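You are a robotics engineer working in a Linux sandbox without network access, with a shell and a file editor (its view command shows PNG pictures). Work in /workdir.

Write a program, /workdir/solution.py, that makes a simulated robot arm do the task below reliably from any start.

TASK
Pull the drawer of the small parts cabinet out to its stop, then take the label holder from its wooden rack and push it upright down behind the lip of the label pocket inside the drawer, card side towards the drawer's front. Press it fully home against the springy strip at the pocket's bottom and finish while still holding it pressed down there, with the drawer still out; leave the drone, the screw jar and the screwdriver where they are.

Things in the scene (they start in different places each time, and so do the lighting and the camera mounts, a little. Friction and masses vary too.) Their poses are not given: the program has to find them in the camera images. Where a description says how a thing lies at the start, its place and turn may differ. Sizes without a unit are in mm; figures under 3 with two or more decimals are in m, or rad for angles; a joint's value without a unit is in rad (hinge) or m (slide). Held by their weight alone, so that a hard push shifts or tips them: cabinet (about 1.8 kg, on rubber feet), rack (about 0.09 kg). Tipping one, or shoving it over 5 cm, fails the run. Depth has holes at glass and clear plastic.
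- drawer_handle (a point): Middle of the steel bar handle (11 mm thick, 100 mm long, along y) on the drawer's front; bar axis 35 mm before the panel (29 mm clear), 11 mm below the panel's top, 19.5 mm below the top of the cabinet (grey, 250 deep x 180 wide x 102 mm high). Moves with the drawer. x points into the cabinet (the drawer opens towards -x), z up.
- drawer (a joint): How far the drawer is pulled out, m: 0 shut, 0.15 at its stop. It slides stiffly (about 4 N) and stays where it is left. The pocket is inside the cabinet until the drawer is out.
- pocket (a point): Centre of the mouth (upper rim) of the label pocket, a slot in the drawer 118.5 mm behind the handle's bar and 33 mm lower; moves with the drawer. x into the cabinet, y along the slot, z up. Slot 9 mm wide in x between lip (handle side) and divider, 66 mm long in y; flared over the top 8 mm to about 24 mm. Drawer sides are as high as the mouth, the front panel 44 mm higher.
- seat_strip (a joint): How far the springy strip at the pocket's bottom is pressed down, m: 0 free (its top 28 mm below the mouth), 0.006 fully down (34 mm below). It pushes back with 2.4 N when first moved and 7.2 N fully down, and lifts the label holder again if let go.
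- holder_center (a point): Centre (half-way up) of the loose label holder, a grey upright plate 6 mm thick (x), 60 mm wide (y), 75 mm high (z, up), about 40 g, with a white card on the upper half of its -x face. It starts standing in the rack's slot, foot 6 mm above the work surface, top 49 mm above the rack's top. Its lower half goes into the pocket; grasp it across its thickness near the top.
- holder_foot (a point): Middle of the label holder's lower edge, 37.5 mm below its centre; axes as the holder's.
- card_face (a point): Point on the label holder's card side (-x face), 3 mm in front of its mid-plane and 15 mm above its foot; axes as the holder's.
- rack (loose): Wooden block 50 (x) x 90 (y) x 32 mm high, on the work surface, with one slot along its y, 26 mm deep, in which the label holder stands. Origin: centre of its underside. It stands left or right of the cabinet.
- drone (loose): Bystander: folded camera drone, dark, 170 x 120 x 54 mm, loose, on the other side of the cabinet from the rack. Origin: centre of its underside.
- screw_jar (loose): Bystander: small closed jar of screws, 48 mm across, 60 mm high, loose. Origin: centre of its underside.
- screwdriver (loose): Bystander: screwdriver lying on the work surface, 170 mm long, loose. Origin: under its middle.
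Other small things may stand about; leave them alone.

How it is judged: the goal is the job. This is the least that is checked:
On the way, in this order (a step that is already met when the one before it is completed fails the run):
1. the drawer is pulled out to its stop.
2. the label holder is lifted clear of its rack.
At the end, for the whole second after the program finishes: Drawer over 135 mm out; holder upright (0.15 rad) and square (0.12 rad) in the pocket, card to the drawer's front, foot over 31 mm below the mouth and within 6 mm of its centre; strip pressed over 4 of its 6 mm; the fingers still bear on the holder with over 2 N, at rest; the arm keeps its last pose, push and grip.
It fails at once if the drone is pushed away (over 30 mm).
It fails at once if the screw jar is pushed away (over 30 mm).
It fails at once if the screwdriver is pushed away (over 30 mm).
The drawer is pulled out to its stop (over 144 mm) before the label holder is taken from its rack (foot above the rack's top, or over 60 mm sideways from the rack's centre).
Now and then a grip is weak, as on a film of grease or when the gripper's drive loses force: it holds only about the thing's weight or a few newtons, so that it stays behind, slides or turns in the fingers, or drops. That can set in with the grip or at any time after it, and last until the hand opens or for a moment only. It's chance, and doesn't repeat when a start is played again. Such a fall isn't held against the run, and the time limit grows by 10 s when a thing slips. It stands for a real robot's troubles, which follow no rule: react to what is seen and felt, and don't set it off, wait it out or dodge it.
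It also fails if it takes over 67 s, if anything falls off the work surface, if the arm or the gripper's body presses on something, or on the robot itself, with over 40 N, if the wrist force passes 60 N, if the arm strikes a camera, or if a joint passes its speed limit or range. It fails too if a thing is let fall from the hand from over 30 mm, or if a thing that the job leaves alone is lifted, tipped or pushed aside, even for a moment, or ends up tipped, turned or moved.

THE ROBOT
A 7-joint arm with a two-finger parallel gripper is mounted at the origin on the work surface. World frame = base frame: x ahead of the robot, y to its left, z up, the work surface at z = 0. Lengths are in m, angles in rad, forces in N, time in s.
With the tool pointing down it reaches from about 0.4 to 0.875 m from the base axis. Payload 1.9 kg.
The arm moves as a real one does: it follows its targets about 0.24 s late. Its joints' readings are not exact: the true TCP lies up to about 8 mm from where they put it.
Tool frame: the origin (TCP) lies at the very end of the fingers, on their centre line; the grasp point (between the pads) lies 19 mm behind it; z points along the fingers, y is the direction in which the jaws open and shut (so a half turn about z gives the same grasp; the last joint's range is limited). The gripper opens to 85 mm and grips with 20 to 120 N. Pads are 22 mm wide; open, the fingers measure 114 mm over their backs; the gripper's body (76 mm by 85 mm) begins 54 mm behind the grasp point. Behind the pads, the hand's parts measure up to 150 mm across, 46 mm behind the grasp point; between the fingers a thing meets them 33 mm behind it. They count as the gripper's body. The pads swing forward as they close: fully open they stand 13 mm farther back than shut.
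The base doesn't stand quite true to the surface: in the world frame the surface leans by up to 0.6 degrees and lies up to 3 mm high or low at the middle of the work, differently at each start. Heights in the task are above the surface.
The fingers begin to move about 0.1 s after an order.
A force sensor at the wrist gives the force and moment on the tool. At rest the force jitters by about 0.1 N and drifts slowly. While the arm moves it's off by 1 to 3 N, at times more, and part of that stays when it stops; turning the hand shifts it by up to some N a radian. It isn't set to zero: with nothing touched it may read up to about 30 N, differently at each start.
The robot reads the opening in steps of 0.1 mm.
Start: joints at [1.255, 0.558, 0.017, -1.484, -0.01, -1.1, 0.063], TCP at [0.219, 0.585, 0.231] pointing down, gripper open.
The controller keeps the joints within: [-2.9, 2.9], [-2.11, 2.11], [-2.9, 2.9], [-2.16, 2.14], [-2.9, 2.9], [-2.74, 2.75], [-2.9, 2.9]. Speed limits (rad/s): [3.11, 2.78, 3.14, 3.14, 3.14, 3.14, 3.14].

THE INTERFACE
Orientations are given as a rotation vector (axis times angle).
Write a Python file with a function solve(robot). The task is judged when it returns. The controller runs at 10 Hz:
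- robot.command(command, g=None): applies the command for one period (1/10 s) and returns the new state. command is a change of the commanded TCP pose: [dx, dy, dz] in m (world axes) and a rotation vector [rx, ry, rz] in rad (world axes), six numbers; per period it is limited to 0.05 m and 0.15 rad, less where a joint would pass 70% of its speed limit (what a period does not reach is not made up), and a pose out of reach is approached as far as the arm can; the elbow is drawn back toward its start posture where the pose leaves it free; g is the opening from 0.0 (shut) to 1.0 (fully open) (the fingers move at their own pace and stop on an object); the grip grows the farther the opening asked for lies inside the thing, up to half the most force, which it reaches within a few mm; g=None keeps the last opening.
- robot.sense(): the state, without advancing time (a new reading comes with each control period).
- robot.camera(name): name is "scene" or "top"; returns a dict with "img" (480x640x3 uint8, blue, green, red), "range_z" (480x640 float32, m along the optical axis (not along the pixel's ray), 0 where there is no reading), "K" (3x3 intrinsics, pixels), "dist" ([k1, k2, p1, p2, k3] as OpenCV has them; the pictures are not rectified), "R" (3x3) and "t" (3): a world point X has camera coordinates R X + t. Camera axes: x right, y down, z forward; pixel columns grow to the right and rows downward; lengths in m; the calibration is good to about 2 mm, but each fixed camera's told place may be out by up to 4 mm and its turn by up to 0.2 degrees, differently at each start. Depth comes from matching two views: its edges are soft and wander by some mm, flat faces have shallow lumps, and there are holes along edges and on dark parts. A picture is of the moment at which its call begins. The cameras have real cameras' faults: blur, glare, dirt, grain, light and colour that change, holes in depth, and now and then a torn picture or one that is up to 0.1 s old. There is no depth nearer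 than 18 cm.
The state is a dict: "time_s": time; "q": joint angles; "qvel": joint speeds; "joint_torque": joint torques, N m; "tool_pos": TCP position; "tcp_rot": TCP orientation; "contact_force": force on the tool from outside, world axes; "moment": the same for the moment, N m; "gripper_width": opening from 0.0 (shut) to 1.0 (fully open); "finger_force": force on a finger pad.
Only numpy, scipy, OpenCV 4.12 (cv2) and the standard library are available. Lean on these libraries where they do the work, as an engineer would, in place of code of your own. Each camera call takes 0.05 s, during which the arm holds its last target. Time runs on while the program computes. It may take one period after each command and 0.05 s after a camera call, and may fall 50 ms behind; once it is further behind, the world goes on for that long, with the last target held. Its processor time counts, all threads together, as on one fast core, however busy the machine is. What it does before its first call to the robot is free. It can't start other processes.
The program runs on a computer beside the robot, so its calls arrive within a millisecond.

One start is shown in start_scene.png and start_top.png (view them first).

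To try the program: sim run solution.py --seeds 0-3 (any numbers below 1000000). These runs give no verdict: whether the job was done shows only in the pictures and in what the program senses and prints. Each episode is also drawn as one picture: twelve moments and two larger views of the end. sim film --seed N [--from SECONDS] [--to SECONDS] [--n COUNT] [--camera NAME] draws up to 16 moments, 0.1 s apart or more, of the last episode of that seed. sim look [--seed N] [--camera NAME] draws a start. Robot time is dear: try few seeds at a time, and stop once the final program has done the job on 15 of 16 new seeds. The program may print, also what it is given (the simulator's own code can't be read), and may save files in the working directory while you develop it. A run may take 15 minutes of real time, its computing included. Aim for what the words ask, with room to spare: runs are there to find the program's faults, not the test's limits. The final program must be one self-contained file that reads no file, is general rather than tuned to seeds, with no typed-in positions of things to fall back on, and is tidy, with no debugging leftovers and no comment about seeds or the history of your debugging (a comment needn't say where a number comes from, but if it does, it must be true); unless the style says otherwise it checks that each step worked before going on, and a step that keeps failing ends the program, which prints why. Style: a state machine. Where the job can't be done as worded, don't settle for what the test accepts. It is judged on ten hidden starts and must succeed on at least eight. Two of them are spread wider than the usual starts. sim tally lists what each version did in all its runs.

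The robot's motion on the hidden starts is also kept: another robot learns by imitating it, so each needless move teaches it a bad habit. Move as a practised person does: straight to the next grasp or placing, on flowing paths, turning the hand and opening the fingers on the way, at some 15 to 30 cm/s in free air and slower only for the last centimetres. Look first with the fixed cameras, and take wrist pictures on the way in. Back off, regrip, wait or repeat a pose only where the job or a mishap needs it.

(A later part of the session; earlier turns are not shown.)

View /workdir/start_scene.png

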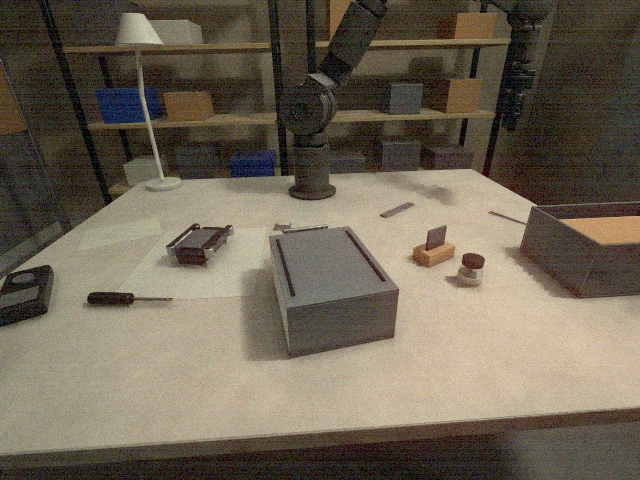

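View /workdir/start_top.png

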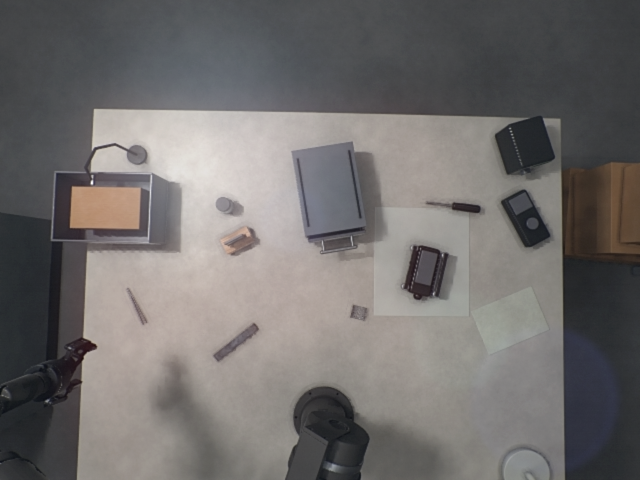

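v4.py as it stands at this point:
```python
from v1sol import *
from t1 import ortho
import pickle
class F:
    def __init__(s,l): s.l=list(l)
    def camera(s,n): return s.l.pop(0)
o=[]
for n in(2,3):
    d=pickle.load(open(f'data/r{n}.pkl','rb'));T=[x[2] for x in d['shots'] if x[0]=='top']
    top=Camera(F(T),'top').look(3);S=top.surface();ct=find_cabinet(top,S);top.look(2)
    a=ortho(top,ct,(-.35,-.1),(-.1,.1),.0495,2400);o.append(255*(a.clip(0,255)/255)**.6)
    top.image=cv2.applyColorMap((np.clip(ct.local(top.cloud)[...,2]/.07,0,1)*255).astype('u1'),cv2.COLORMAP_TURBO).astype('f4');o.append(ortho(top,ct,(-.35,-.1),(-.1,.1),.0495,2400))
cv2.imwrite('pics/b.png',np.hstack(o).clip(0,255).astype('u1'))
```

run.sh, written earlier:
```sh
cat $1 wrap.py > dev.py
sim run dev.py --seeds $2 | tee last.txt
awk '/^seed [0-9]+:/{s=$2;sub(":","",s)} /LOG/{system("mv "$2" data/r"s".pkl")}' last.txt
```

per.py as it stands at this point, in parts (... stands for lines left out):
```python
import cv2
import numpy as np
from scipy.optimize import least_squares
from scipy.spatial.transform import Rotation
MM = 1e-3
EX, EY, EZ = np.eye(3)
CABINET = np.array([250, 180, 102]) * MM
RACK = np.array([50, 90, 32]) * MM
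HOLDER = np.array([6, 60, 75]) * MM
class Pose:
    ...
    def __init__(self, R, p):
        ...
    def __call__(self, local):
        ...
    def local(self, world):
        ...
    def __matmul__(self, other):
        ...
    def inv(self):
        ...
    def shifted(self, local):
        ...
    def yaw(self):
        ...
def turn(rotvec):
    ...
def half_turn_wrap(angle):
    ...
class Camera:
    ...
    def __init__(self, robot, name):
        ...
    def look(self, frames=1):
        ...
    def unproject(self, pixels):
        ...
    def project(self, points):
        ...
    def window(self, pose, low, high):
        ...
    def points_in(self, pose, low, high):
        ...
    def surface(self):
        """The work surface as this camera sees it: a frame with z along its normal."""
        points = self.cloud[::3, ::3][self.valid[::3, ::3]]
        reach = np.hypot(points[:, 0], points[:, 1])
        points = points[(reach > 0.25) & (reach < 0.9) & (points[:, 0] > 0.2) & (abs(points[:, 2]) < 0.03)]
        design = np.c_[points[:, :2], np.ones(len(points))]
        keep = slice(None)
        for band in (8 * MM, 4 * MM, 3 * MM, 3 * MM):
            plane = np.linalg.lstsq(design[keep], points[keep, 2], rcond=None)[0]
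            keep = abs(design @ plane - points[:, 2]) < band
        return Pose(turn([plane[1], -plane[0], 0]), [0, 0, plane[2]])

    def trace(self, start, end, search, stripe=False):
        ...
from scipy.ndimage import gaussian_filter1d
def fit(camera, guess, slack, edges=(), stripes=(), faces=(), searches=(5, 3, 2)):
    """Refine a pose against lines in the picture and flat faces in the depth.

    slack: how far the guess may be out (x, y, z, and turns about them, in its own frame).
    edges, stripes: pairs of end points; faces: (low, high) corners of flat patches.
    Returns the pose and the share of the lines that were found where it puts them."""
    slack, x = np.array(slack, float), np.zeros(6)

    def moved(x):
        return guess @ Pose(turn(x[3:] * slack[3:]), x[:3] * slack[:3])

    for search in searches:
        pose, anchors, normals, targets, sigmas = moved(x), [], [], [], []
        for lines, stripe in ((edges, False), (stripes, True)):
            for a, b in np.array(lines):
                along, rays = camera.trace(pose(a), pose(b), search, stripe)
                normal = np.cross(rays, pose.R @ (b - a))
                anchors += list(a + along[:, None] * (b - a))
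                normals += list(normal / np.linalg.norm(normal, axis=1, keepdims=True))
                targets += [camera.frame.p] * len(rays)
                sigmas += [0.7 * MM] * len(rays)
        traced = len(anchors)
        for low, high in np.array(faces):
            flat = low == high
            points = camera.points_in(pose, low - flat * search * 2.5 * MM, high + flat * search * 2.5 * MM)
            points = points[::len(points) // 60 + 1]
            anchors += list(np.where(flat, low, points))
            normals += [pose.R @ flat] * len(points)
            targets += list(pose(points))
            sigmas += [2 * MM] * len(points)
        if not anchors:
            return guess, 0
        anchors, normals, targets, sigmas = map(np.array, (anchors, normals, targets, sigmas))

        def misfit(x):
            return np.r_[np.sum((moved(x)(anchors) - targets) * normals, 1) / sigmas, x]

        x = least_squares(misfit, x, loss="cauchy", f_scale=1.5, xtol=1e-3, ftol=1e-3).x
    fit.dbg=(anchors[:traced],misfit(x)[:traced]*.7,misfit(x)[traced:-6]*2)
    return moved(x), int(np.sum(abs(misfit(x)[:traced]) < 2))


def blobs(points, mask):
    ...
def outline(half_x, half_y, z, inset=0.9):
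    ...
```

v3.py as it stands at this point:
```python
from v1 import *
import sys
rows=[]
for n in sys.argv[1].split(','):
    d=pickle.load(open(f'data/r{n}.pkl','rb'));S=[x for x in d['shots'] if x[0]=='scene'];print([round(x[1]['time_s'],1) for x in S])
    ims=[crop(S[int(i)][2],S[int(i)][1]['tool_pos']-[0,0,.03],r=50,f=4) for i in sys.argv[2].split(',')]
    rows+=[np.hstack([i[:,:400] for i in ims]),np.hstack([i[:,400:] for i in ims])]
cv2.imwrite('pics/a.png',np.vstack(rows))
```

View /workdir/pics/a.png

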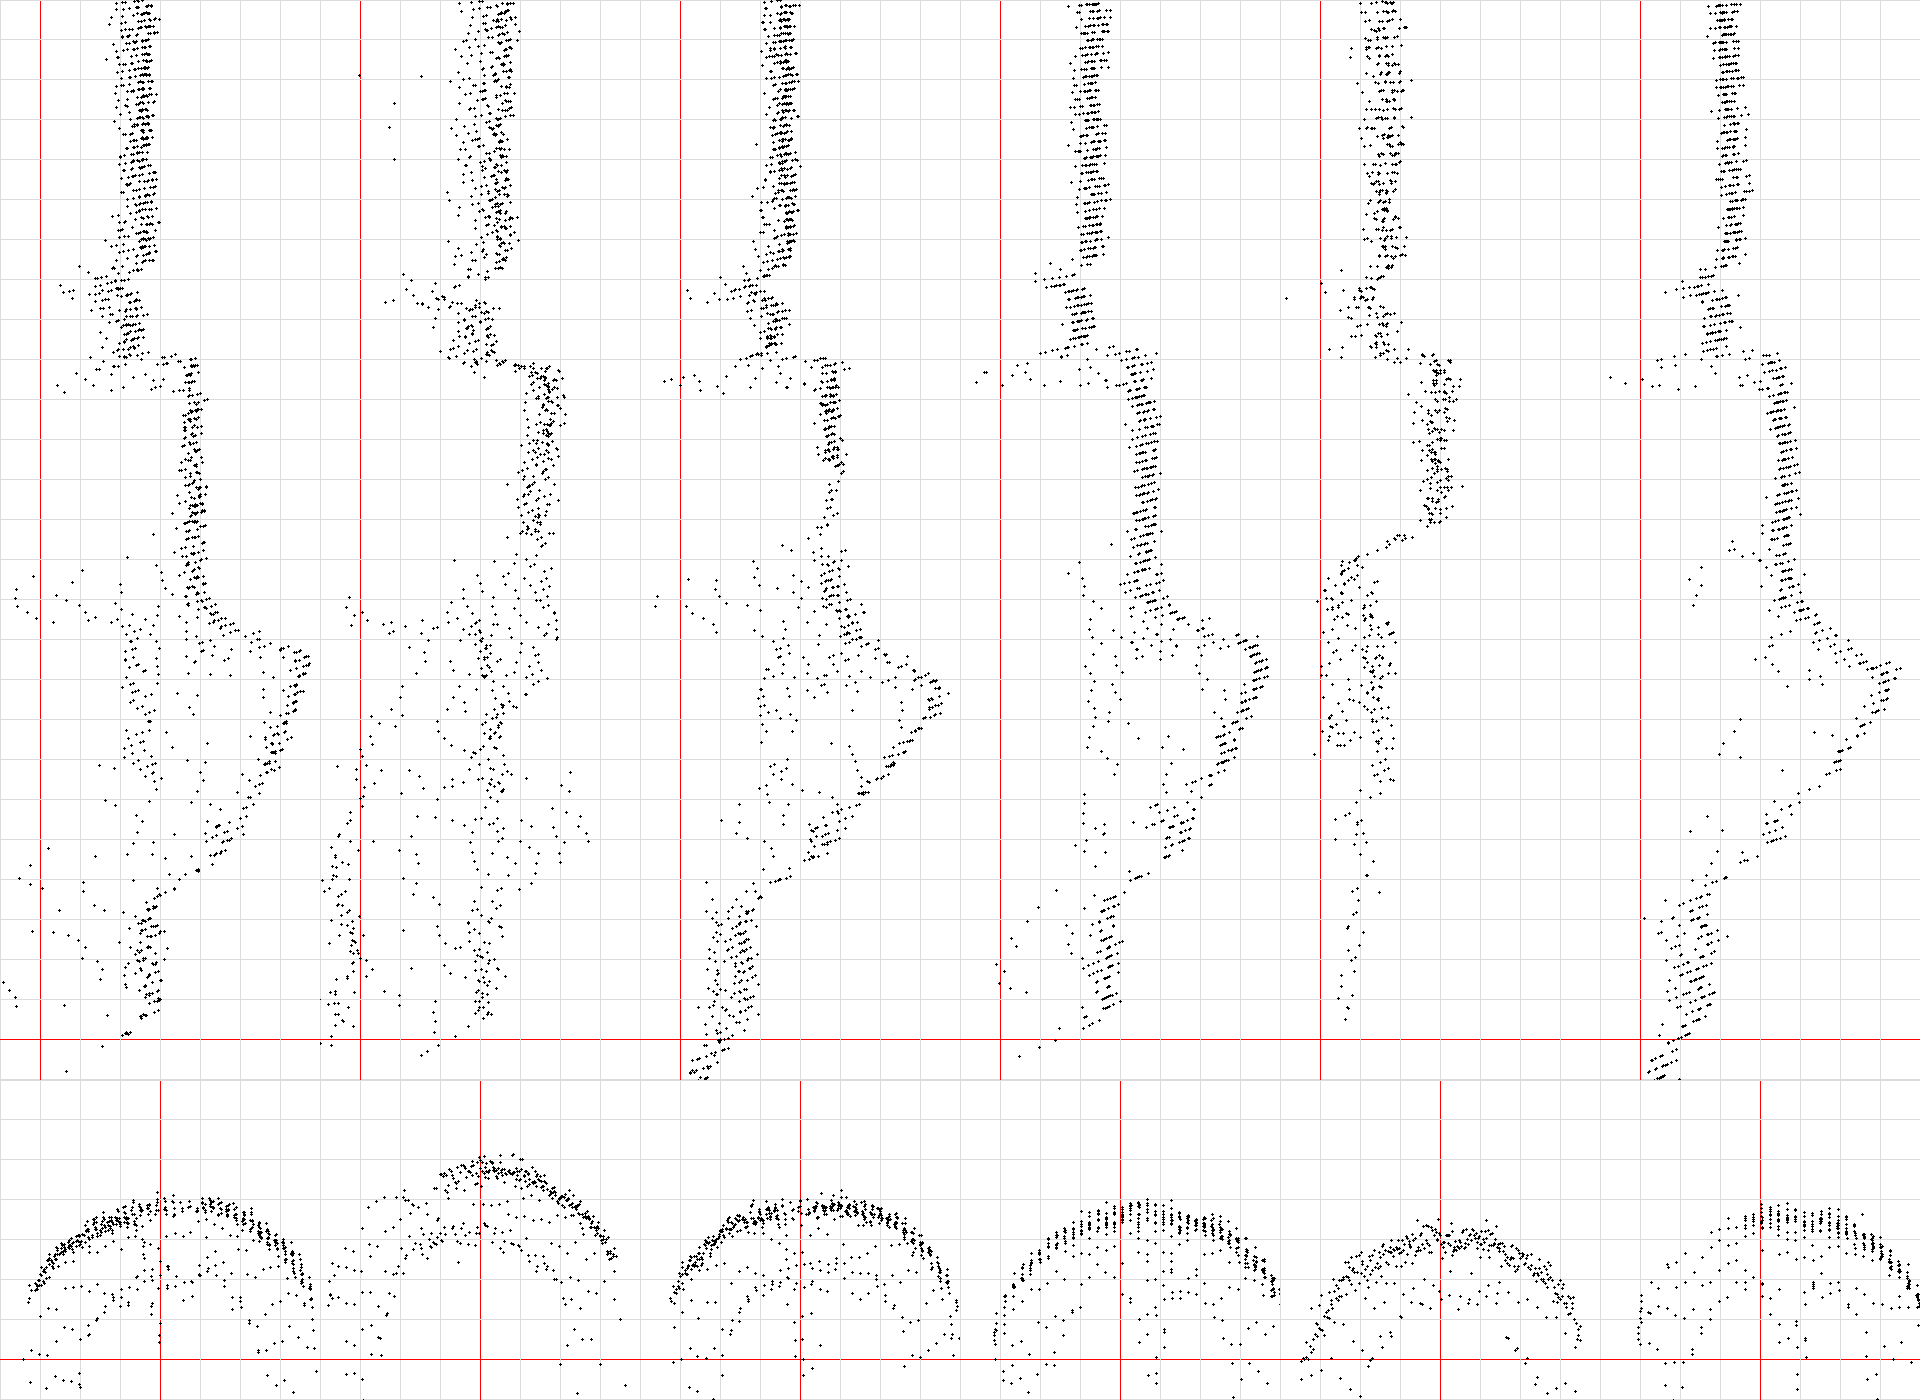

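```bash
cd /workdir; cat > solution.py <<'E'
"""Open the cabinet's drawer, then press the label holder home in the drawer's pocket.

The top camera finds the things. The scene camera refines their poses and also sees the
fingers, so the hand is steered relative to its target and the errors of camera and arm
cancel. The drawer's stop and the pocket's bottom are found by touch.
"""
import cv2
import numpy as np
from scipy.interpolate import BSpline
from scipy.ndimage import gaussian_filter1d
from scipy.optimize import least_squares
from scipy.spatial.transform import Rotation

MM = 1e-3
DT = 0.1
EX, EY, EZ = np.eye(3)

# Cabinet frame: middle of its underside, x into the cabinet.
CABINET = np.array([250, 180, 102]) * MM
RAIL_Y, RAIL_Z = 75 * MM, 103 * MM  # the two dark rails on its top
TRAVEL = 150 * MM
BAR_X, BAR_Z = -160 * MM, 82.5 * MM  # x values are for the shut drawer
PANEL_BACK_X = -119 * MM
POCKET_X, MOUTH_Z = BAR_X + 118.5 * MM, 49.5 * MM
STRIP_DEPTH, HOME_DEPTH = 28 * MM, 34 * MM

# Holder frame: middle of its top edge, card towards -x.
HOLDER = np.array([6, 60, 75]) * MM
RACK = np.array([50, 90, 32]) * MM
RACKED_TOP = 81 * MM

FULL_OPENING = 85 * MM
FINGERTIP = np.array([22, 13]) * MM  # width and thickness
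WRIST_TO_TCP = 0.32
NEAREST_WRIST = 0.41  # from the base axis
BAR_BITE = 11 * MM  # fingertips below the bar's axis
HOLDER_BITE = 28 * MM  # fingertips below the holder's top


class Failure(Exception):
    """The job can't go on."""


# ---------------------------------------------------------------- geometry

class Pose:
    """A rigid frame; calling it maps local points to the world."""

    def __init__(self, R, p=(0, 0, 0)):
        self.R, self.p = np.array(R, float), np.array(p, float)

    def __call__(self, local):
        return np.asarray(local) @ self.R.T + self.p

    def __matmul__(self, other):
        return Pose(self.R @ other.R, self(other.p))

    def local(self, world):
        return (np.asarray(world) - self.p) @ self.R

    def inv(self):
        return Pose(self.R.T, -self.p @ self.R)

    def shifted(self, local):
        return Pose(self.R, self(local))

    @property
    def yaw(self):
        return azimuth(self.R[:, 0])


def turn(rotvec):
    return Rotation.from_rotvec(rotvec).as_matrix()


def rotvec_of(R):
    return Rotation.from_matrix(R).as_rotvec()


def azimuth(vector):
    return np.arctan2(vector[1], vector[0])


def half_turn_wrap(angle):
    return (angle + np.pi / 2) % np.pi - np.pi / 2


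def pad_setback(opening):
    """How far the fingertips stand behind the TCP at an opening."""
    return 13 * MM * (opening / FULL_OPENING) ** 2


# ---------------------------------------------------------------- seeing

class Camera:
    """A fixed camera with its latest picture and point cloud."""

    def __init__(self, robot, name):
        self.robot, self.name, self.rays = robot, name, None

    def look(self, frames=1):
        shots = [self.robot.camera(self.name) for _ in range(frames)]
        if self.rays is None:
            shot = shots[0]
            self.K, self.dist = np.array(shot["K"], float), np.array(shot["dist"], float)
            self.frame = Pose(shot["R"], shot["t"]).inv()
            rows, cols = shot["range_z"].shape
            pixels = np.stack(np.meshgrid(np.arange(cols), np.arange(rows)), -1)
            self.rays = self.unproject(pixels).astype(np.float32)
        self.image = np.mean([shot["img"] for shot in shots], 0, dtype=np.float32)
        depths = np.array([shot["range_z"] for shot in shots], np.float32)
        count = (depths > 0).sum(0, dtype=np.float32)
        depth = depths.sum(0) / np.maximum(count, 1)
        self.valid = (count > 0) & (depths.max(0) - depth < 12 * MM)
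        self.cloud = self.rays * depth[..., None] + self.frame.p.astype(np.float32)
        return self

    def unproject(self, pixels):
        flat = cv2.undistortPoints(np.reshape(pixels, (-1, 1, 2)).astype(float), self.K, self.dist)
        rays = np.c_[flat[:, 0], np.ones(len(flat))] @ self.frame.R.T
        return rays.reshape(*np.shape(pixels)[:-1], 3)

    def project(self, points):
        local = self.frame.local(np.reshape(points, (-1, 3)))
        return cv2.projectPoints(local, np.zeros(3), np.zeros(3), self.K, self.dist)[0][:, 0]

    def points_in(self, pose, low, high):
        """The depth points inside a box, in the frame in which the box is given."""
        pixels = self.project(pose(np.stack(np.meshgrid(*zip(low, high)), -1)))
        u0, v0 = np.maximum(pixels.min(0), 0).astype(int)
        u1, v1 = np.maximum(pixels.max(0) + 2, 0).astype(int)
        points = pose.local(self.cloud[v0:v1, u0:u1][self.valid[v0:v1, u0:u1]])
        return points[np.all((points > low) & (points < high), 1)]

    def surface(self):
        """The work surface as this camera sees it: a frame with z along its normal."""
        points = self.cloud[::3, ::3][self.valid[::3, ::3]]
        reach = np.hypot(points[:, 0], points[:, 1])
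        points = points[(reach < 0.9) & (points[:, 0] > 0.2) & (abs(points[:, 2]) < 0.03)]
        design, keep = np.c_[points[:, :2], np.ones(len(points))], slice(None)
        for band in (8 * MM, 4 * MM, 3 * MM, 3 * MM):
            plane = np.linalg.lstsq(design[keep], points[keep, 2], rcond=None)[0]
            keep = abs(design @ plane - points[:, 2]) < band
        return Pose(turn([plane[1], -plane[0], 0]), [0, 0, plane[2]])

    def trace(self, start, end, search, stripe):
        """Find an edge or dark stripe, piece by piece, within `search` pixels of a line.

        Returns the pieces' places along the line (0 to 1) and the rays they were seen on."""
        span = np.diff(self.project([start, end]), axis=0)[0]
        length = max(np.linalg.norm(span), 1e-6)
        pieces, samples = int(np.clip(length / 4, 1, 10)), 7
        along = np.linspace(0, 1, pieces * samples)
        pixels = self.project(start + along[:, None] * (end - start))
        across = span[::-1] * [1, -1] / length
        offsets = np.arange(-search - 3, search + 3.01, 0.25)
        grid = (pixels[:, None] + offsets[:, None] * across).astype(np.float32)
        profile = cv2.remap(self.image, grid, None, cv2.INTER_CUBIC, borderMode=cv2.BORDER_REPLICATE)
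        profile = profile.reshape(pieces, samples, -1, 3).mean(1)
        if stripe:
            score = 50 * gaussian_filter1d(profile.mean(2), 5, axis=1, order=2)
        else:
            score = 4 * np.linalg.norm(gaussian_filter1d(profile, 2.5, axis=1, order=1), axis=2)
        peak = (score > np.roll(score, 1, 1)) & (score >= np.roll(score, -1, 1)) & (abs(offsets) <= search)
        score = score * peak * np.exp(-0.5 * (offsets / search) ** 2)
        found, middle = score.max(1) > 3, slice(samples // 2, None, samples)
        seen = pixels[middle] + offsets[score.argmax(1), None] * across
        return along[middle][found], self.unproject(seen)[found]


def fit(camera, guess, slack, searches, edges=(), stripes=(), faces=()):
    """Refine a pose against lines in the picture and flat faces in the depth.

    slack: how far the guess may be out along and about its own axes.
    searches: the search width in pixels for each round.
    edges, stripes: pairs of end points. faces: low and high corners of flat patches."""
    slack, change = np.array(slack, float), np.zeros(6)

    def changed(x):
        return guess @ Pose(turn(x[3:] * slack[3:]), x[:3] * slack[:3])

    for search in searches:
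        pose, ties = changed(change), []  # tie: model point, point on a plane, normal / error
        for lines, stripe in ((edges, False), (stripes, True)):
            for a, b in np.array(lines):
                for along, ray in zip(*camera.trace(pose(a), pose(b), search, stripe)):
                    normal = np.cross(ray, pose.R @ (b - a))
                    ties.append((a + along * (b - a), camera.frame.p, normal / np.linalg.norm(normal) / (0.7 * MM)))
        for low, high in np.array(faces):
            flat = low == high
            margin = flat * search * 2.5 * MM
            points = camera.points_in(pose, low - margin, high + margin)
            for point in points[::len(points) // 60 + 1]:
                ties.append((np.where(flat, low, point), pose(point), pose.R @ flat / (2 * MM)))
        if not ties:
            break
        model, seen, normals = np.swapaxes(ties, 0, 1)
        change = least_squares(lambda x: np.r_[np.sum((changed(x)(model) - seen) * normals, 1), x],
                               change, loss="cauchy", f_scale=1.5, xtol=1e-3, ftol=1e-3).x
    return changed(change)


def blobs(points, mask):
    """A mask's connected regions: points, centre, length, width, direction of the length."""
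    count, labels, stats, _ = cv2.connectedComponentsWithStats(mask.astype(np.uint8))
    for label in range(1, count):
        u, v, cols, rows, area = stats[label]
        if area >= 40:
            window = np.s_[v:v + rows, u:u + cols]
            part = points[window][labels[window] == label]
            centre, (a, b), angle = cv2.minAreaRect(part[:, :2].astype(np.float32))
            yield part, np.array(centre), max(a, b), min(a, b), np.radians(angle + 90 * (a < b))


def fit_cabinet(camera, guess, slack, searches):
    half, top = CABINET[0] / 2, CABINET[2]
    rails = [[(-0.09, y, RAIL_Z), (0.09, y, RAIL_Z)] for y in (-RAIL_Y, RAIL_Y)]
    ends = [[(x, -0.08, top), (x, 0.08, top)] for x in (-half, half)]
    faces = [[(-0.1, -0.06, top), (0.1, 0.06, top)]]
    if guess.local(camera.frame.p)[0] > half:
        faces.append([(half, -0.07, 0.02), (half, 0.07, 0.085)])
    return fit(camera, guess, slack, searches, ends, rails, faces)


def find_cabinet(top, surface):
    points = surface.local(top.cloud)
    level = top.valid & (abs(points[..., 2] - CABINET[2]) < 6 * MM)
    level = cv2.morphologyEx(level.astype(np.uint8), cv2.MORPH_OPEN, np.ones((3, 3)))
    for _, centre, length, width, angle in blobs(points, level):
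        if abs(length - CABINET[0]) < 0.025 and abs(width - CABINET[1]) < 0.02:
            guess = surface @ Pose(turn(EZ * half_turn_wrap(angle)), [*centre, 0])
            return fit_cabinet(top, guess, [5 * MM, 5 * MM, MM, 0, 0, 0.03], (3, 2))
    return None


def travel_from_bar(top, cabinet):
    """How far the drawer is out, from its handle."""
    low, high = (BAR_X - TRAVEL - 0.02, -0.03, BAR_Z - 0.012), (BAR_X + 0.015, 0.03, BAR_Z + 0.012)
    x = top.points_in(cabinet, low, high)[:, 0]
    return BAR_X - np.median(x[x < np.percentile(x, 8) + 14 * MM]) if len(x) >= 12 else None


def travel_from_panel(scene, cabinet):
    """How far the drawer is out, from the back of its front panel; None if that is hidden."""
    low, high = (PANEL_BACK_X - TRAVEL - 0.02, -0.07, 0.062), (-CABINET[0] / 2 - 0.015, 0.07, 0.087)
    points = scene.points_in(cabinet, low, high)
    x = points[abs(points[:, 1]) > 0.02, 0]
    if len(x) < 80:
        return None
    return PANEL_BACK_X - np.median(x[x < np.percentile(x, 20) + 10 * MM])


def find_rack(top, surface):
    """The rack, with its x pointing away from the robot as the holder's does."""
    points = surface.local(top.cloud)
    height, reach = points[..., 2], np.hypot(points[..., 0], points[..., 1])
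    raised = top.valid & (height > 0.018) & (height < 0.095) & (reach < 0.9) & (points[..., 0] > 0.1)
    guess, least = None, 0.04
    for part, centre, length, width, angle in blobs(points, raised):
        misfit = abs(length - RACK[1]) + abs(width - RACK[0]) + 3 * abs(np.median(part[:, 2]) - RACK[2])
        if misfit < least:
            guess, least = surface @ Pose(turn(EZ * half_turn_wrap(angle + np.pi / 2)), [*centre, 0]), misfit
    if guess is None:
        return None
    x, y, z = RACK * [0.5, 0.5, 1]
    rim = [[(s * x, -0.9 * y, z), (s * x, 0.9 * y, z)] for s in (-1, 1)]
    rim += [[(-0.8 * x, s * y, z), (0.8 * x, s * y, z)] for s in (-1, 1)]
    return fit(top, guess, [2 * MM, 2 * MM, 0, 0, 0, 0.05], (2, 1.5), rim)


def fit_holder(scene, guess, slack, searches, height, covered=0.0):
    """Refine an upright holder from its upper `height`, less a middle strip `covered` wide."""
    x, y = HOLDER[:2] / 2
    eye = guess.local(scene.frame.p)
    near = x * np.sign(eye[0])
    edges, faces = [], []
    for side in (-1, 1):
        outline = -near if side * eye[1] > y else near
        edges.append([(outline, side * y, -3 * MM), (outline, side * y, 3 * MM - height)])
        edges.append([(-near, side * covered / 2, 0), (-near, side * (y - 3 * MM), 0)])
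        low, high = sorted([side * covered / 2, side * (y - 5 * MM)])
        faces.append([(near, low, 5 * MM - height), (near, high, -6 * MM)])
    return fit(scene, guess, slack, searches, edges, faces=faces)


def find_held_holder(scene, expected):
    """The holder in the fingers, wherever it has slid or turned to between the pads."""
    below = scene.points_in(expected, (-0.012, -0.03, -0.065), (0.018, 0.03, -0.035))
    if len(below) < 60:
        return None
    face = expected.shifted([np.median(below[:, 0]), 0, -HOLDER[2] / 2])
    cell, size = 1.5 * MM, 101
    y, z = np.meshgrid(*[(np.arange(size) - size // 2) * cell] * 2)
    u, v = np.rint(scene.project(face(np.dstack([0 * y, y, z])))).astype(int).T
    u, v = np.clip(u, 0, scene.valid.shape[1] - 1), np.clip(v, 0, scene.valid.shape[0] - 1)
    ahead = face.local(scene.cloud[v, u])[:, 0]
    # A cell speaks for the plate if it lies on the face, against it if the view goes past.
    votes = np.select([~scene.valid[v, u], ahead < -12 * MM, ahead < 6 * MM], [-0.3, -1, 1], 0)
    votes = votes.reshape(size, size).astype(np.float32)
    plate = tuple(int(side / cell / 2) * 2 + 1 for side in HOLDER[1:])
    matches = []
    for angle in np.arange(-0.8, 0.81, 0.025):
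        warp = cv2.getRotationMatrix2D((size // 2, size // 2), np.degrees(angle), 1)
        score = cv2.blur(cv2.warpAffine(votes, warp, (size, size)), plate, borderType=cv2.BORDER_CONSTANT)
        _, best, _, place = cv2.minMaxLoc(score)
        matches.append((best - 0.1 * abs(angle), angle, place))
    best, angle, place = max(matches)
    if best < 0.25:
        return None
    y, z = (np.array(place) - size // 2) * cell
    guess = (face @ Pose(turn(EX * angle))).shifted([-HOLDER[0] / 2, y, z + HOLDER[2] / 2])
    return fit_holder(scene, guess, [2 * MM, 2 * MM, 2 * MM, 0.02, 0, 0], (2.5, 1.5), 0.06, covered=0.032)


def finger_offset(scene, hand, opening):
    """Where the camera sees the hand less where the arm reports it, from the nearer fingertip."""
    eye = hand.local(scene.frame.p)
    view = np.r_[eye[:2] / np.linalg.norm(eye[:2]), 0]
    across = np.cross(view, EZ)
    finger = hand.shifted([0, np.sign(view[1]) * (opening + FINGERTIP[1]) / 2, -pad_setback(opening)])
    points = scene.points_in(finger, (-0.03, -0.025, -0.045), (0.03, 0.025, 0.014))
    half_depth = np.min(FINGERTIP / 2 / np.maximum(abs(view[:2]), 1e-3))
    offset = np.zeros(3)
    for margin in (14 * MM, 8 * MM, 5 * MM):
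        rest = points - offset
        near = np.all(abs(rest[:, :2]) < FINGERTIP / 2 + margin, 1)
        tip = rest[near & (rest[:, 2] < -5 * MM) & (rest[:, 2] > -28 * MM)]
        if len(tip) < 25:
            return None
        sideways = np.mean(np.percentile(tip @ across, [10, 90]))
        core = tip[abs(tip @ across - sideways) < 6 * MM]
        if len(core) < 8:
            return None
        offset += sideways * across + (np.median(core @ view) - half_depth) * view
        offset[2] = np.percentile(points[near, 2], 97)
    return hand.R @ offset


# ---------------------------------------------------------------- moving

class Arm:
    """Smooth moves, and the force since the last tare."""

    SPEED_UP, SLOW_DOWN = 0.5, 0.35  # m/s^2
    TURN_RATE = 1.3  # rad/s

    def __init__(self, robot):
        self.robot, self.state = robot, robot.sense()
        self.target, self.speed = self.pose, 0.0
        self.readings = [self.state["contact_force"]]
        self.tare()

    @property
    def pose(self):
        return Pose(turn(self.state["tcp_rot"]), self.state["tool_pos"])

    @property
    def opening(self):
        return self.state["gripper_width"] * FULL_OPENING

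    @property
    def force(self):
        return self.readings[-1] - self.bias

    def tare(self):
        self.bias = np.median(self.readings[-5:], 0)

    def step(self, target, opening=None):
        shift = target.p - self.target.p
        command = np.r_[shift, rotvec_of(target.R @ self.target.R.T)]
        self.state = self.robot.command(command, None if opening is None else opening / FULL_OPENING)
        self.target, self.speed = target, np.linalg.norm(shift) / DT
        self.readings.append(self.state["contact_force"])

    def nudge(self, shift, opening=None):
        self.step(Pose(self.target.R, self.target.p + shift), opening)

    def hold(self, periods, opening=None):
        for _ in range(periods):
            self.step(self.target, opening)

    def halt(self, back):
        """Drop the part of the move not yet made, and aim a little way back."""
        self.step(Pose(self.target.R, self.pose.p + back))
        self.speed = 0.0

    def path(self, goal, via=(), speed=0.28, end_speed=0.0, turning=(0.0, 0.9), spin=None):
        """Poses, one a period, on a smooth curve that is drawn towards the via points.

        The hand turns (by `spin`, or else the shortest way) in the `turning` share of the time."""
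        start = self.target
        controls = np.array([start.p, *via, goal.p])
        degree = min(3, len(controls) - 1)
        knots = np.r_[[0] * degree, np.linspace(0, 1, len(controls) - degree + 1), [1] * degree]
        curve = BSpline(knots, controls, degree)(np.linspace(0, 1, 200))
        pieces = np.linalg.norm(np.diff(curve, axis=0), axis=1) + 1e-9
        done = np.cumsum(pieces) - pieces / 2
        pace = np.sqrt(np.minimum(self.speed ** 2 + 2 * self.SPEED_UP * done,
                                  end_speed ** 2 + 2 * self.SLOW_DOWN * (pieces.sum() - done)))
        times = np.r_[0, np.cumsum(pieces / np.minimum(pace, speed))]
        if spin is None:
            spin = rotvec_of(goal.R @ start.R.T)
        begin, end = turning
        duration = max(times[-1], 1.5 * np.linalg.norm(spin) / self.TURN_RATE / (end - begin))
        for share in np.linspace(0, 1, int(np.ceil(duration / DT)) + 1)[1:]:
            turned = np.clip((share - begin) / (end - begin), 0, 1)
            yield Pose(turn(spin * turned ** 2 * (3 - 2 * turned)) @ start.R,
                       [np.interp(share * times[-1], times, axis) for axis in curve.T])

    def move(self, goal, opening=None, until=None, **how):
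        """Follow a path; False if `until` cut it short."""
        for pose in self.path(goal, **how):
            self.step(pose, opening)
            if until and until():
                return False
        return True

    def lower(self, goal, opening=None, speed=0.09):
        """Come down on a goal from above; if something is in the way, back off and return False."""
        self.tare()
        above = goal.p + EZ * 0.7 * (self.target.p[2] - goal.p[2])
        if self.move(goal, opening, lambda: self.force[2] > 6, via=[above], speed=speed):
            return True
        self.halt(EZ * 10 * MM)
        return False


# ---------------------------------------------------------------- the job

class Job:
    """The state machine: each state is a method that returns the next state."""

    MOST_TRIES = 5

    def __init__(self, robot):
        self.arm = Arm(robot)
        self.top, self.scene = Camera(robot, "top"), Camera(robot, "scene")
        self.offset = np.zeros(3)  # the hand as the scene camera sees it, less as the arm reports it
        self.trouble = None

    def run(self):
        state, tries = self.survey, {}
        while state:
            tries[state] = tries.get(state, 0) + 1
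            if tries[state] > self.MOST_TRIES:
                raise Failure(f"'{state.__name__}' keeps failing: {self.trouble}")
            state = state()

    def mishap(self, trouble, remedy):
        self.trouble = trouble
        print(f"{self.arm.state['time_s']:.1f} s: {trouble}")
        return remedy

    # ---- helpers

    def hand_at(self, frame, point):
        """The arm's pose for pointing down at a point of a frame, jaws along the frame's x."""
        return Pose(frame.R @ self.downward, frame(point) - self.offset)

    def pocket(self, depth):
        """The holder's frame when its foot is at a depth below the pocket's mouth."""
        return self.cabinet.shifted([POCKET_X - self.travel, 0, MOUTH_Z - depth + HOLDER[2]])

    def holder_gone(self):
        return self.arm.opening < HOLDER[0] / 2

    def sink_and_look(self, measure):
        """Measure in three pictures while the hand comes slowly down; the median, or None."""
        self.arm.nudge(-EZ * 2 * MM)
        results = []
        for _ in range(3):
            self.arm.nudge(-EZ * 2 * MM)
            results.append(measure(self.scene.look()))
        results = [result for result in results if result is not None]
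        print('  seen', (np.array(results) * 1e3).round(1).tolist())  #DBG
        return np.median(results, 0) if results else None

    def sight_fingers(self):
        offset = self.sink_and_look(lambda scene: finger_offset(scene, self.arm.pose, self.arm.opening))
        if offset is not None:
            self.offset = offset

    def sight_drawer(self):
        """Update the cabinet's pose and the drawer's travel from the latest scene picture."""
        before = self.cabinet  #DBG
        self.cabinet = fit_cabinet(self.scene, self.cabinet, [4 * MM, 4 * MM, MM / 2, 0, 0, 0.01], (5, 2))
        travel = travel_from_panel(self.scene, self.cabinet)
        print('  drawer', travel, (before.local(self.cabinet.p) * 1e3).round(1), round(self.cabinet.yaw - before.yaw, 4))  #DBG
        if travel is not None:
            self.travel = travel

    def racked_holder(self, rack):
        """The holder standing in a rack that the top camera has found, or None."""
        if len(self.top.points_in(rack, (-0.012, -0.035, 0.05), (0.012, 0.035, 0.09))) < 6:
            return None
        guess = self.top_to_scene @ rack.shifted([0, 0, RACKED_TOP])
        return fit_holder(self.scene, guess, [3 * MM, 4 * MM, MM, 0, 0.02, 0.02], (4, 3, 2), RACKED_TOP - RACK[2])

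    # ---- states

    def survey(self):
        top, scene = self.top.look(3), self.scene.look(3)
        surface = top.surface()
        cabinet, rack = find_cabinet(top, surface), find_rack(top, surface)
        if cabinet is None or rack is None:
            return self.mishap("the cabinet or the rack is not seen", self.survey)
        guess = scene.surface() @ surface.inv() @ cabinet
        self.cabinet = fit_cabinet(scene, guess, [8 * MM, 8 * MM, 2 * MM, 0.002, 0.002, 0.01], (8, 3, 2))
        self.top_to_scene = self.cabinet @ cabinet.inv()
        self.travel, self.holder = travel_from_bar(top, cabinet), self.racked_holder(rack)
        if self.travel is None or self.holder is None:
            return self.mishap("the handle or the holder is not seen", self.survey)
        print('  cab', self.cabinet.p.round(3), round(self.cabinet.yaw, 2), 'travel', round(self.travel, 4), 'holder', self.holder.p.round(3), round(self.holder.yaw, 2))  #DBG
        # Of the two ways round for the hand, take one that keeps the last joint off its limit.
        way = 1 if np.pi / 2 + rack.yaw - azimuth(rack.p) < 2.1 else -1
        self.downward = turn(EZ * way * np.pi / 2) @ turn(EX * np.pi)
        return self.reach_handle

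    def reach_handle(self):
        arm, bar_x = self.arm, BAR_X - self.travel
        goal = self.hand_at(self.cabinet, [bar_x, 0, CABINET[2] + 0.025])
        spin = rotvec_of(goal.R @ arm.target.R.T)
        if spin[2] * (goal.yaw - arm.target.yaw) < 0 and abs(spin[2]) > 2:
            spin *= 1 - 2 * np.pi / np.linalg.norm(spin)
        arm.move(goal, 28 * MM, via=[goal.p + EZ * 0.05], end_speed=0.03, spin=spin)
        self.sight_fingers()
        self.drawer_offset = self.offset
        if not arm.lower(self.hand_at(self.cabinet, [bar_x, 0, BAR_Z - BAR_BITE])):
            return self.mishap("the fingers met something above the handle", self.clear_handle)
        return self.pull_drawer

    def pull_drawer(self):
        """The fingers close round the bar without clamping it: the arm is stiff, the cabinet light."""
        arm, inward, gap = self.arm, self.cabinet.R @ EX, 13 * MM
        arm.hold(1, gap)
        arm.tare()
        stop = self.hand_at(self.cabinet, [BAR_X - TRAVEL - MM, 0, BAR_Z])
        lean = np.clip((NEAREST_WRIST - np.hypot(*stop.p[:2])) / WRIST_TO_TCP, 0, 0.35)
        stop = Pose(turn(self.cabinet.R @ EY * lean) @ stop.R, stop.p).shifted(EZ * BAR_BITE)
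        arm.move(Pose(stop.R, stop.p + inward * 6 * MM), until=lambda: arm.force @ inward > 15,
                 speed=0.16, end_speed=0.015)
        sliding = np.median(arm.readings[-6:], 0) @ inward
        for _ in range(14):
            if arm.readings[-1] @ inward > sliding + 1.6 or arm.force @ inward > 15:
                break
            arm.nudge(-inward * MM)
        print('  stop at', round((arm.pose.p - stop.p) @ inward * 1e3, 1), arm.force.round(1), 'slide', round(sliding - arm.bias @ inward, 1), 'lean', round(lean, 2))  #DBG
        arm.step(Pose(arm.target.R, arm.target.p + inward * 3 * MM), 22 * MM)
        arm.hold(1)
        self.scene.look()
        self.sight_drawer()
        if self.travel < TRAVEL - 4 * MM:
            return self.mishap("the drawer is not at its stop", self.clear_handle)
        return self.reach_holder

    def clear_handle(self):
        arm = self.arm
        arm.move(Pose(arm.target.R, arm.target.p + EZ * 0.06), 22 * MM)
        self.scene.look(2)
        self.sight_drawer()
        return self.reach_handle

    def reach_holder(self):
        arm = self.arm
        goal = self.hand_at(self.holder, [0, 0, 0.03])
        if np.linalg.norm((goal.p - arm.target.p)[:2]) > 0.03:
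            rise = [arm.target.p + EZ * 0.04, arm.target.p + EZ * 0.085, goal.p + EZ * 0.05]
        else:
            rise = []
        for pose in arm.path(goal, via=rise, end_speed=0.03, turning=(0.2, 0.9)):
            arm.step(pose, 30 * MM if arm.pose.p[2] > CABINET[2] else None)
        self.sight_fingers()
        self.sight_drawer()
        if self.travel < TRAVEL - 5 * MM:
            return self.mishap("the drawer is not at its stop", self.clear_handle)
        if not arm.lower(self.hand_at(self.holder, [0, 0, -HOLDER_BITE - MM])):
            return self.mishap("the fingers met something above the holder", self.search_holder)
        return self.lift_holder

    def lift_holder(self):
        """The pads swing forward as they squeeze, so they close while the hand is starting to rise."""
        arm = self.arm
        arm.hold(1, 14 * MM)
        lowest = np.inf
        for _ in range(6):
            arm.nudge(EZ * 1.5 * MM)
            lowest = min(lowest, arm.pose.p[2])
            if arm.pose.p[2] > lowest + 0.1 * MM:
                break
        for _ in range(2):
            arm.nudge(EZ * 1.5 * MM, 0.0)
        clear = Pose(arm.target.R, arm.target.p + self.holder.R @ EZ * 0.036)
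        arm.move(clear, speed=0.08, end_speed=0.08)
        if self.holder_gone():
            return self.mishap("the holder is not in the fingers", self.search_holder)
        return self.carry_holder

    def carry_holder(self):
        """Come in over the drawer's side, which is lower than its front panel."""
        arm, self.offset = self.arm, self.drawer_offset
        goal = self.hand_at(self.pocket(-0.04), [0, 0, -HOLDER_BITE])
        side = self.cabinet.R @ EY * np.clip(self.cabinet.local(arm.target.p)[1], -0.11, 0.11)
        via = [np.r_[arm.target.p[:2], goal.p[2] + 0.02], goal.p + side + EZ * 0.025, goal.p + EZ * 0.025]
        if not arm.move(goal, until=self.holder_gone, via=via, end_speed=0.03, turning=(0.15, 0.9)):
            return self.mishap("the holder has slipped out of the fingers", self.search_holder)
        return self.insert_holder

    def insert_holder(self):
        arm = self.arm
        nominal = Pose(self.downward.T, -EZ * HOLDER_BITE)

        def holder_in_hand(scene):
            hand = arm.pose
            holder = find_held_holder(scene, Pose(hand.R, hand.p + self.offset) @ nominal)
            if holder is None:
                return None
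            holder = hand.inv() @ holder
            return np.r_[holder.p, rotvec_of(self.downward @ holder.R)]

        seen = self.sink_and_look(holder_in_hand)
        if self.holder_gone():
            return self.mishap("the holder has slipped out of the fingers", self.search_holder)
        if seen is None:
            return self.mishap("the holder is not seen in the fingers", self.back_out)
        self.sight_drawer()
        self.grip = Pose(self.downward.T @ turn(seen[3:]), seen[:3])
        mouth, inside = (self.pocket(depth) @ self.grip.inv() for depth in (-4 * MM, STRIP_DEPTH - 3 * MM))
        arm.tare()

        def snag():
            return arm.force[2] > 5 or self.holder_gone()

        if arm.move(mouth, until=snag, via=[np.r_[mouth.p[:2], arm.target.p[2] - 0.005]], speed=0.08, end_speed=0.035):
            arm.tare()
            if arm.move(inside, until=snag, speed=0.035, end_speed=0.015):
                return self.press_holder
        if self.holder_gone():
            return self.mishap("the holder has slipped out of the fingers", self.search_holder)
        arm.halt(EZ * 2 * MM)
        return self.mishap("the holder catches on the pocket", self.back_out)

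    def back_out(self):
        self.arm.move(self.hand_at(self.pocket(-0.04), [0, 0, -HOLDER_BITE]), speed=0.1)
        return self.insert_holder

    def press_holder(self):
        """Press ever more slowly as the strip pushes back, until the bottom is felt."""
        arm, up = self.arm, self.cabinet.R @ EZ
        steady = 0
        for _ in range(70):
            force = arm.force @ up
            depth = -(self.pocket(0).local((arm.pose @ self.grip).p)[2])
            tips = self.cabinet.local(arm.pose.p + self.offset)[2] - MOUTH_Z
            if self.holder_gone():
                return self.mishap("the holder has slipped out of the fingers", self.search_holder)
            if tips < 5 * MM or (depth > HOME_DEPTH + 4 * MM and force < 6):
                return self.mishap("the holder slides in the fingers", self.regrip_holder)
            steady = steady + 1 if force > 7.8 else 0
            if steady >= 5:
                print('  end depth %.1f tips %.1f' % (depth * 1e3, tips * 1e3), arm.force.round(1))  #DBG
                if depth < HOME_DEPTH - 4 * MM:
                    return self.mishap("the holder sticks before it is home", self.back_out)
                return None
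            advance = np.interp(force, [3, 5.5, 6.5, 7.8, 8.2, 11, 14], [0.9, 0.35, 0.15, 0.1, 0, 0, -0.15])
            sideways = arm.force - force * up
            sideways *= np.clip(np.linalg.norm(sideways) - 1.5, 0, 3) / (np.linalg.norm(sideways) + 1e-6)
            arm.nudge((0.06 * sideways - advance * up) * MM)
        return self.mishap("the pocket's bottom is not felt", self.regrip_holder)

    def regrip_holder(self):
        """Let the holder stand on the strip, and take it afresh."""
        arm = self.arm
        arm.move(Pose(arm.target.R, arm.target.p + EZ * 6 * MM), speed=0.04)
        arm.hold(2, 24 * MM)
        arm.move(self.hand_at(self.pocket(STRIP_DEPTH), [0, 0, -HOLDER_BITE]), speed=0.08)
        arm.hold(3)
        arm.tare()
        arm.hold(3, 0.0)
        self.grip = arm.pose.inv() @ self.pocket(STRIP_DEPTH)
        return self.press_holder

    def search_holder(self):
        self.arm.hold(10)
        self.top.look(2), self.scene.look(2)
        raise Failure("lost")


def solve(robot):
    try:
        Job(robot).run()
        print("Done: the holder is pressed home and held.")
    except Failure as failure:
        print(f"Stopped: {failure}")
E
cat > t3.py <<'E'
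from solution import *
import pickle
from v4 import F
np.set_printoptions(precision=1,suppress=True)
for n in(2,3):
    d=pickle.load(open(f'data/r{n}.pkl','rb'));T=[x[2] for x in d['shots'] if x[0]=='top'];S=[x for x in d['shots'] if x[0]=='scene']
    top=Camera(F(T),'top').look(3);s=top.surface();ct=find_cabinet(top,s);sc=Camera(F([x[2] for x in S]),'scene').look(3)
    cab=fit_cabinet(sc,sc.surface()@s.inv()@ct,[.008,.008,.002,.002,.002,.01],(8,3,2))
    top.look(2);ct=find_cabinet(top,s);print(travel_from_bar(top,ct))
    for i in range(3,14):
        sc.look();cab=fit_cabinet(sc,cab,[.02,.004,.0005,0,0,.01],(8,5,2));print(i,travel_from_panel(sc,cab))
        if i in(10,11,12):
          for ang,dz in((0,0),(.3,.01)):
            e=Pose(cab.R@turn(EX*ang),S[i][1]['tool_pos']+[0,.007,.028+dz]);h=find_held_holder(sc,e);print('   ',(h.p-S[i][1]['tool_pos'])*1e3,rotvec_of(cab.R.T@h.R)*1e3)
E
python3 t3.py
```

```text
0.14980498384560373
3 0.056714769957214486
4 0.06418545667317653
5 0.05604481807109722
6 0.14805103384952412
7 0.1484704396418413
8 0.14833051493481764
9 0.1481474224845309
10 0.14738713191365976
    [ 2.1  8.2 36.5] [2.1 0.  0. ]
    [ 2.   7.8 36.5] [14.6  0.  -0. ]
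11 0.14825633517847314
    [ 1.4  8.4 30.1] [ 6.1  0.  -0. ]
    [ 1.2  7.9 30. ] [22.8  0.  -0. ]
12 0.1478423843466885
    [ 2.   8.6 30.1] [-2.1 -0.   0. ]
    [ 1.7  8.  30.5] [31.6  0.   0. ]
13 0.14764293220429092
0.14923404019303374
3 None
4 None
5 None
6 0.14847380836849905
7 0.14826926594558665
8 0.14846305091195777
9 0.14880413785286828
10 0.14907438270039047
    [ 1.2 12.9 29.4] [20.3  0.  -0. ]
    [ 1.1 11.9 29.4] [46.7 -0.  -0. ]
11 0.1480265682958074
    [ 1.2 12.  30.5] [34.  0.  0.]
    [ 1.2 11.8 30.4] [49.8  0.  -0. ]
12 0.14834704615791805
    [ 1.7 12.6 27.2] [-22.2  -0.   -0. ]
    [ 1.9 12.1 33.9] [-0.8  0.  -0. ]
13 0.14854226286493133
```

```bash
cd /workdir; python3 - <<'E'
s=open('solution.py').read()
s=s.replace("PANEL_BACK_X = -119 * MM","PANEL_BACK_X = -117.5 * MM")
s=s.replace("-0.07, 0.062), (-CABINET[0] / 2 - 0.015, 0.07, 0.087)","-0.07, 0.05), (-CABINET[0] / 2 - 0.015, 0.07, 0.072)")
s=s.replace("if len(x) < 80:","if len(x) < 120:")
s=s.replace("""        self.scene.look(2)
        self.sight_drawer()
        return self.reach_handle""","""        self.scene.look(2)
        self.travel = travel_from_bar(self.scene, self.cabinet) or self.travel
        self.sight_drawer()
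        return self.reach_handle""")
s=s.replace("""            holder = hand.inv() @ holder
""","""            holder = hand.inv() @ holder.shifted(-to_top)
""").replace("""        nominal = Pose(self.downward.T, -EZ * HOLDER_BITE)
""","""        nominal, to_top = Pose(self.downward.T, -EZ * HOLDER_BITE), EZ * HOLDER[2] / 2
""").replace("""        self.grip = Pose(self.downward.T @ turn(seen[3:]), seen[:3])
""","""        slant = seen[3:] if np.linalg.norm(seen[3:]) > 0.04 else np.zeros(3)
        self.grip = Pose(self.downward.T @ turn(slant), seen[:3]).shifted(to_top)
""")
open('solution.py','w').write(s)
E
python3 t3.py | grep -v '\['|tr '\n' ' '; bash run.sh solution.py 0-3
```

```text
0.14980498384560373 3 None 4 None 5 None 6 0.14961172288161256 7 0.14965023726171217 8 0.1499732405683969 9 0.1495588343668433 10 0.14926809235690525 11 0.150358167849246 12 0.14921994234141095 13 0.1493355723729335 0.14923404019303374 3 None 4 None 5 None 6 0.15048075742094097 7 0.14968895765298812 8 0.1500832737997258 9 0.15042318946664868 10 0.15032832851450162 11 0.14963085655017788 12 0.15040822686142707 13 0.14979980392146708 seed 0: ran (21.77 s, 0.07 s of it while the program computed)
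  peaks (forces smoothed over 0.04 s; joint_speed as a share of its limit): {'wrist_N': 13.75, 'joint_speed': 0.22}
  printed:
      cab [ 0.731 -0.045  0.008] -0.18 travel 0.0234 holder [0.487 0.217 0.088] 0.12
      seen [[2.9, 5.6, 7.2], [2.1, 5.7, 8.6], [2.8, 6.3, 9.8]]
      stop at -5.1 [ 5.4 -0.9 -6.7] slide 4.8 lean 0.0
      drawer 0.14779198107645491 [-6.5 -0.  -1.1] -0.003
      seen [[-0.9, 3.4, 10.9], [-2.4, 3.2, 9.1], [-0.9, 3.1, 9.5]]
      drawer 0.14800879528956395 [-0.1  0.2  0.1] -0.0018
      seen [[2.2, 1.9, 4.2, 0.3, 0.0, -0.0], [1.7, 1.4, 5.3, -6.1, 0.0, 0.0], [1.2, 2.1, 4.2, -13.2, 0.0, -0.0]]
      drawer 0.14860054259282995 [ 0.1 -0.   0. ] 0.0009
    17.5 s: the holder slides in the fingers
      end depth 34.1 tips 13.3 [-4.1 -0.5 12.8]
    Done: the holder is pressed home and held.
    LOG data/r_20394_10208.pkl
seed 1: ran (19.88 s, 0.08 s of it while the program computed)
  peaks (forces smoothed over 0.04 s; joint_speed as a share of its limit): {'wrist_N': 32.74, 'joint_speed': 0.24}
  printed:
      cab [ 0.708  0.118 -0.004] 0.16 travel 0.0093 holder [ 0.35  -0.255  0.078] 0.23
      seen [[-0.9, 5.1, 0.4], [-0.8, 5.3, -0.1], [-2.2, 4.9, -2.0]]
      stop at -5.4 [ 3.8  1.  -3.9] slide 4.6 lean 0.01
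      drawer 0.15466271561360828 [ 0.8 -0.7  0.1] 0.0052
      seen [[5.0, 2.0, 1.0], [4.6, 2.6, -4.1], [3.6, 1.9, 2.4]]
      drawer 0.1536680510526282 [-0.5  0.  -0.2] -0.0003
      seen [[-3.6, -2.2, 11.1, -1.8, 0.0, 0.0], [-3.7, -2.4, 14.8, 10.3, 0.0, 0.0], [-4.1, -2.2, 11.3, 18.7, 0.0, 0.0]]
      drawer 0.15359320582783026 [-0.  -0.1  0.2] -0.0006
      end depth 31.8 tips 16.8 [-3.1  2.4 27.5]
    Done: the holder is pressed home and held.
    LOG data/r_20385_10209.pkl
seed 2: ran (18.88 s, 0.08 s of it while the program computed)
  peaks (forces smoothed over 0.04 s; joint_speed as a share of its limit): {'wrist_N': 14.61, 'joint_speed': 0.23}
  printed:
      cab [ 0.72  -0.076 -0.003] -0.15 travel 0.0173 holder [ 0.48  -0.243  0.074] -0.11
      seen [[1.7, 8.0, 3.8], [-0.1, 8.2, -2.5], [1.7, 8.4, 2.8]]
      stop at -2.9 [ 7.6 -0.8  2.4] slide 4.6 lean 0.0
      drawer 0.15013156441683911 [-2.7  0.3 -0. ] -0.0037
      seen [[3.1, 7.6, 2.1], [3.2, 8.0, 1.2], [2.9, 6.9, -0.9]]
      drawer 0.15048160422380558 [-1.3 -0.1 -0.2] 0.0007
      seen [[8.9, 0.3, 10.9, 10.7, -0.0, -0.0], [9.3, 0.6, 12.7, 7.2, -0.0, -0.0], [9.4, 0.5, 12.7, 14.0, 0.0, -0.0]]
      drawer 0.15024305443333552 [0.1 0.  0. ] -0.0
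      end depth 35.3 tips 17.6 [-2.3  0.1 14.2]
    Done: the holder is pressed home and held.
    LOG data/r_20382_10210.pkl
seed 3: stopped at 22.99 s: the program stopped with an error, or used up its computing time (22.99 s, 0.09 s of it while the program computed)
  peaks (forces smoothed over 0.04 s; joint_speed as a share of its limit): {'wrist_N': 7.24, 'joint_speed': 0.25}
  printed:
    Traceback (most recent call last):
      File "/workdir/dev.py", line 709, in solve
        n='data/r_%d_%d.pkl'%(time.time()%100000,os.getpid());pickle.dump(dict(log=log,shots=shots),open(n,'wb'));print('LOG',n)
                                                              ~~~~~~~~~~~^^^^^^^^^^^^^^^^^^^^^^^^^^^^^^^^^^^^^^^^
    OSError: [Errno 27] File too large
      cab [ 0.674  0.011 -0.002] 0.03 travel 0.002 holder [0.376 0.336 0.077] 0.75
      seen [[0.4, 5.6, 3.3], [1.5, 6.9, 0.5], [1.6, 5.9, 1.5]]
      stop at -5.5 [4.8 0.5 2.6] slide 4.4 lean 0.15
      drawer 0.14413328821861382 [-10.6  -0.1   0.3] 0.0019
    7.7 s: the drawer is not at its stop
      drawer 0.13134820538851755 [-12.7  -0.1   0.1] 0.0007
      seen [[0.9, 4.7, 2.0], [1.2, 4.6, -0.1], [0.9, 4.8, 1.0]]
      stop at 12.3 [4.3 1.4 3. ] slide 2.4 lean 0.23
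      drawer 0.13221248501510063 [-8.1  0.  -0.4] -0.0004
    11.2 s: the drawer is not at its stop
      drawer 0.1322684680789445 [-0.1  0.  -0. ] 0.0007
      seen [[-0.6, 4.9, -2.8], [-1.6, 5.2, -3.2], [0.9, 6.2, 3.9]]
      stop at 12.1 [4.6 0.7 2.9] slide 2.0 lean 0.25
      drawer 0.13861151508301367 [-0.4  0.   0.1] -0.0043
    14.7 s: the drawer is not at its stop
      drawer 0.13858778894582874 [ 0.  -0.1  0. ] 0.0006
      seen [[0.4, 5.1, 0.3], [0.9, 5.6, 0.8], [0.4, 5.5, 3.7]]
      stop at 9.1 [ 4.9 -1.2  2.6] slide 0.8 lean 0.25
      drawer 0.1408495926570152 [-0.1 -0.  -0.1] -0.0007
    18.3 s: the drawer is not at its stop
      drawer 0.14111468763218166 [ 0.1  0.  -0. ] 0.0004
      seen [[0.8, 4.2, 1.5], [1.1, 5.7, 3.9], [1.9, 4.5, 3.1]]
      stop at 5.4 [3.5 0.4 1.9] slide 0.9 lean 0.25
      drawer 0.14378295844463912 [-0.3  0.  -0. ] 0.0005
    22.0 s: the drawer is not at its stop
      drawer 0.14322283683737108 [ 0. -0.  0.] -0.0004
    Stopped: 'reach_handle' keeps failing: the drawer is not at its stop
seed 0 drawn, picture: /workdir/pics/film_16_0.png
seed 1 drawn, picture: /workdir/pics/film_16_1.png
seed 2 drawn, picture: /workdir/pics/film_16_2.png
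seed 3 drawn, picture: /workdir/pics/film_16_3.png
4 run
mv: missing destination file operand after 'data/r3.pkl'
Try 'mv --help' for more information.
```

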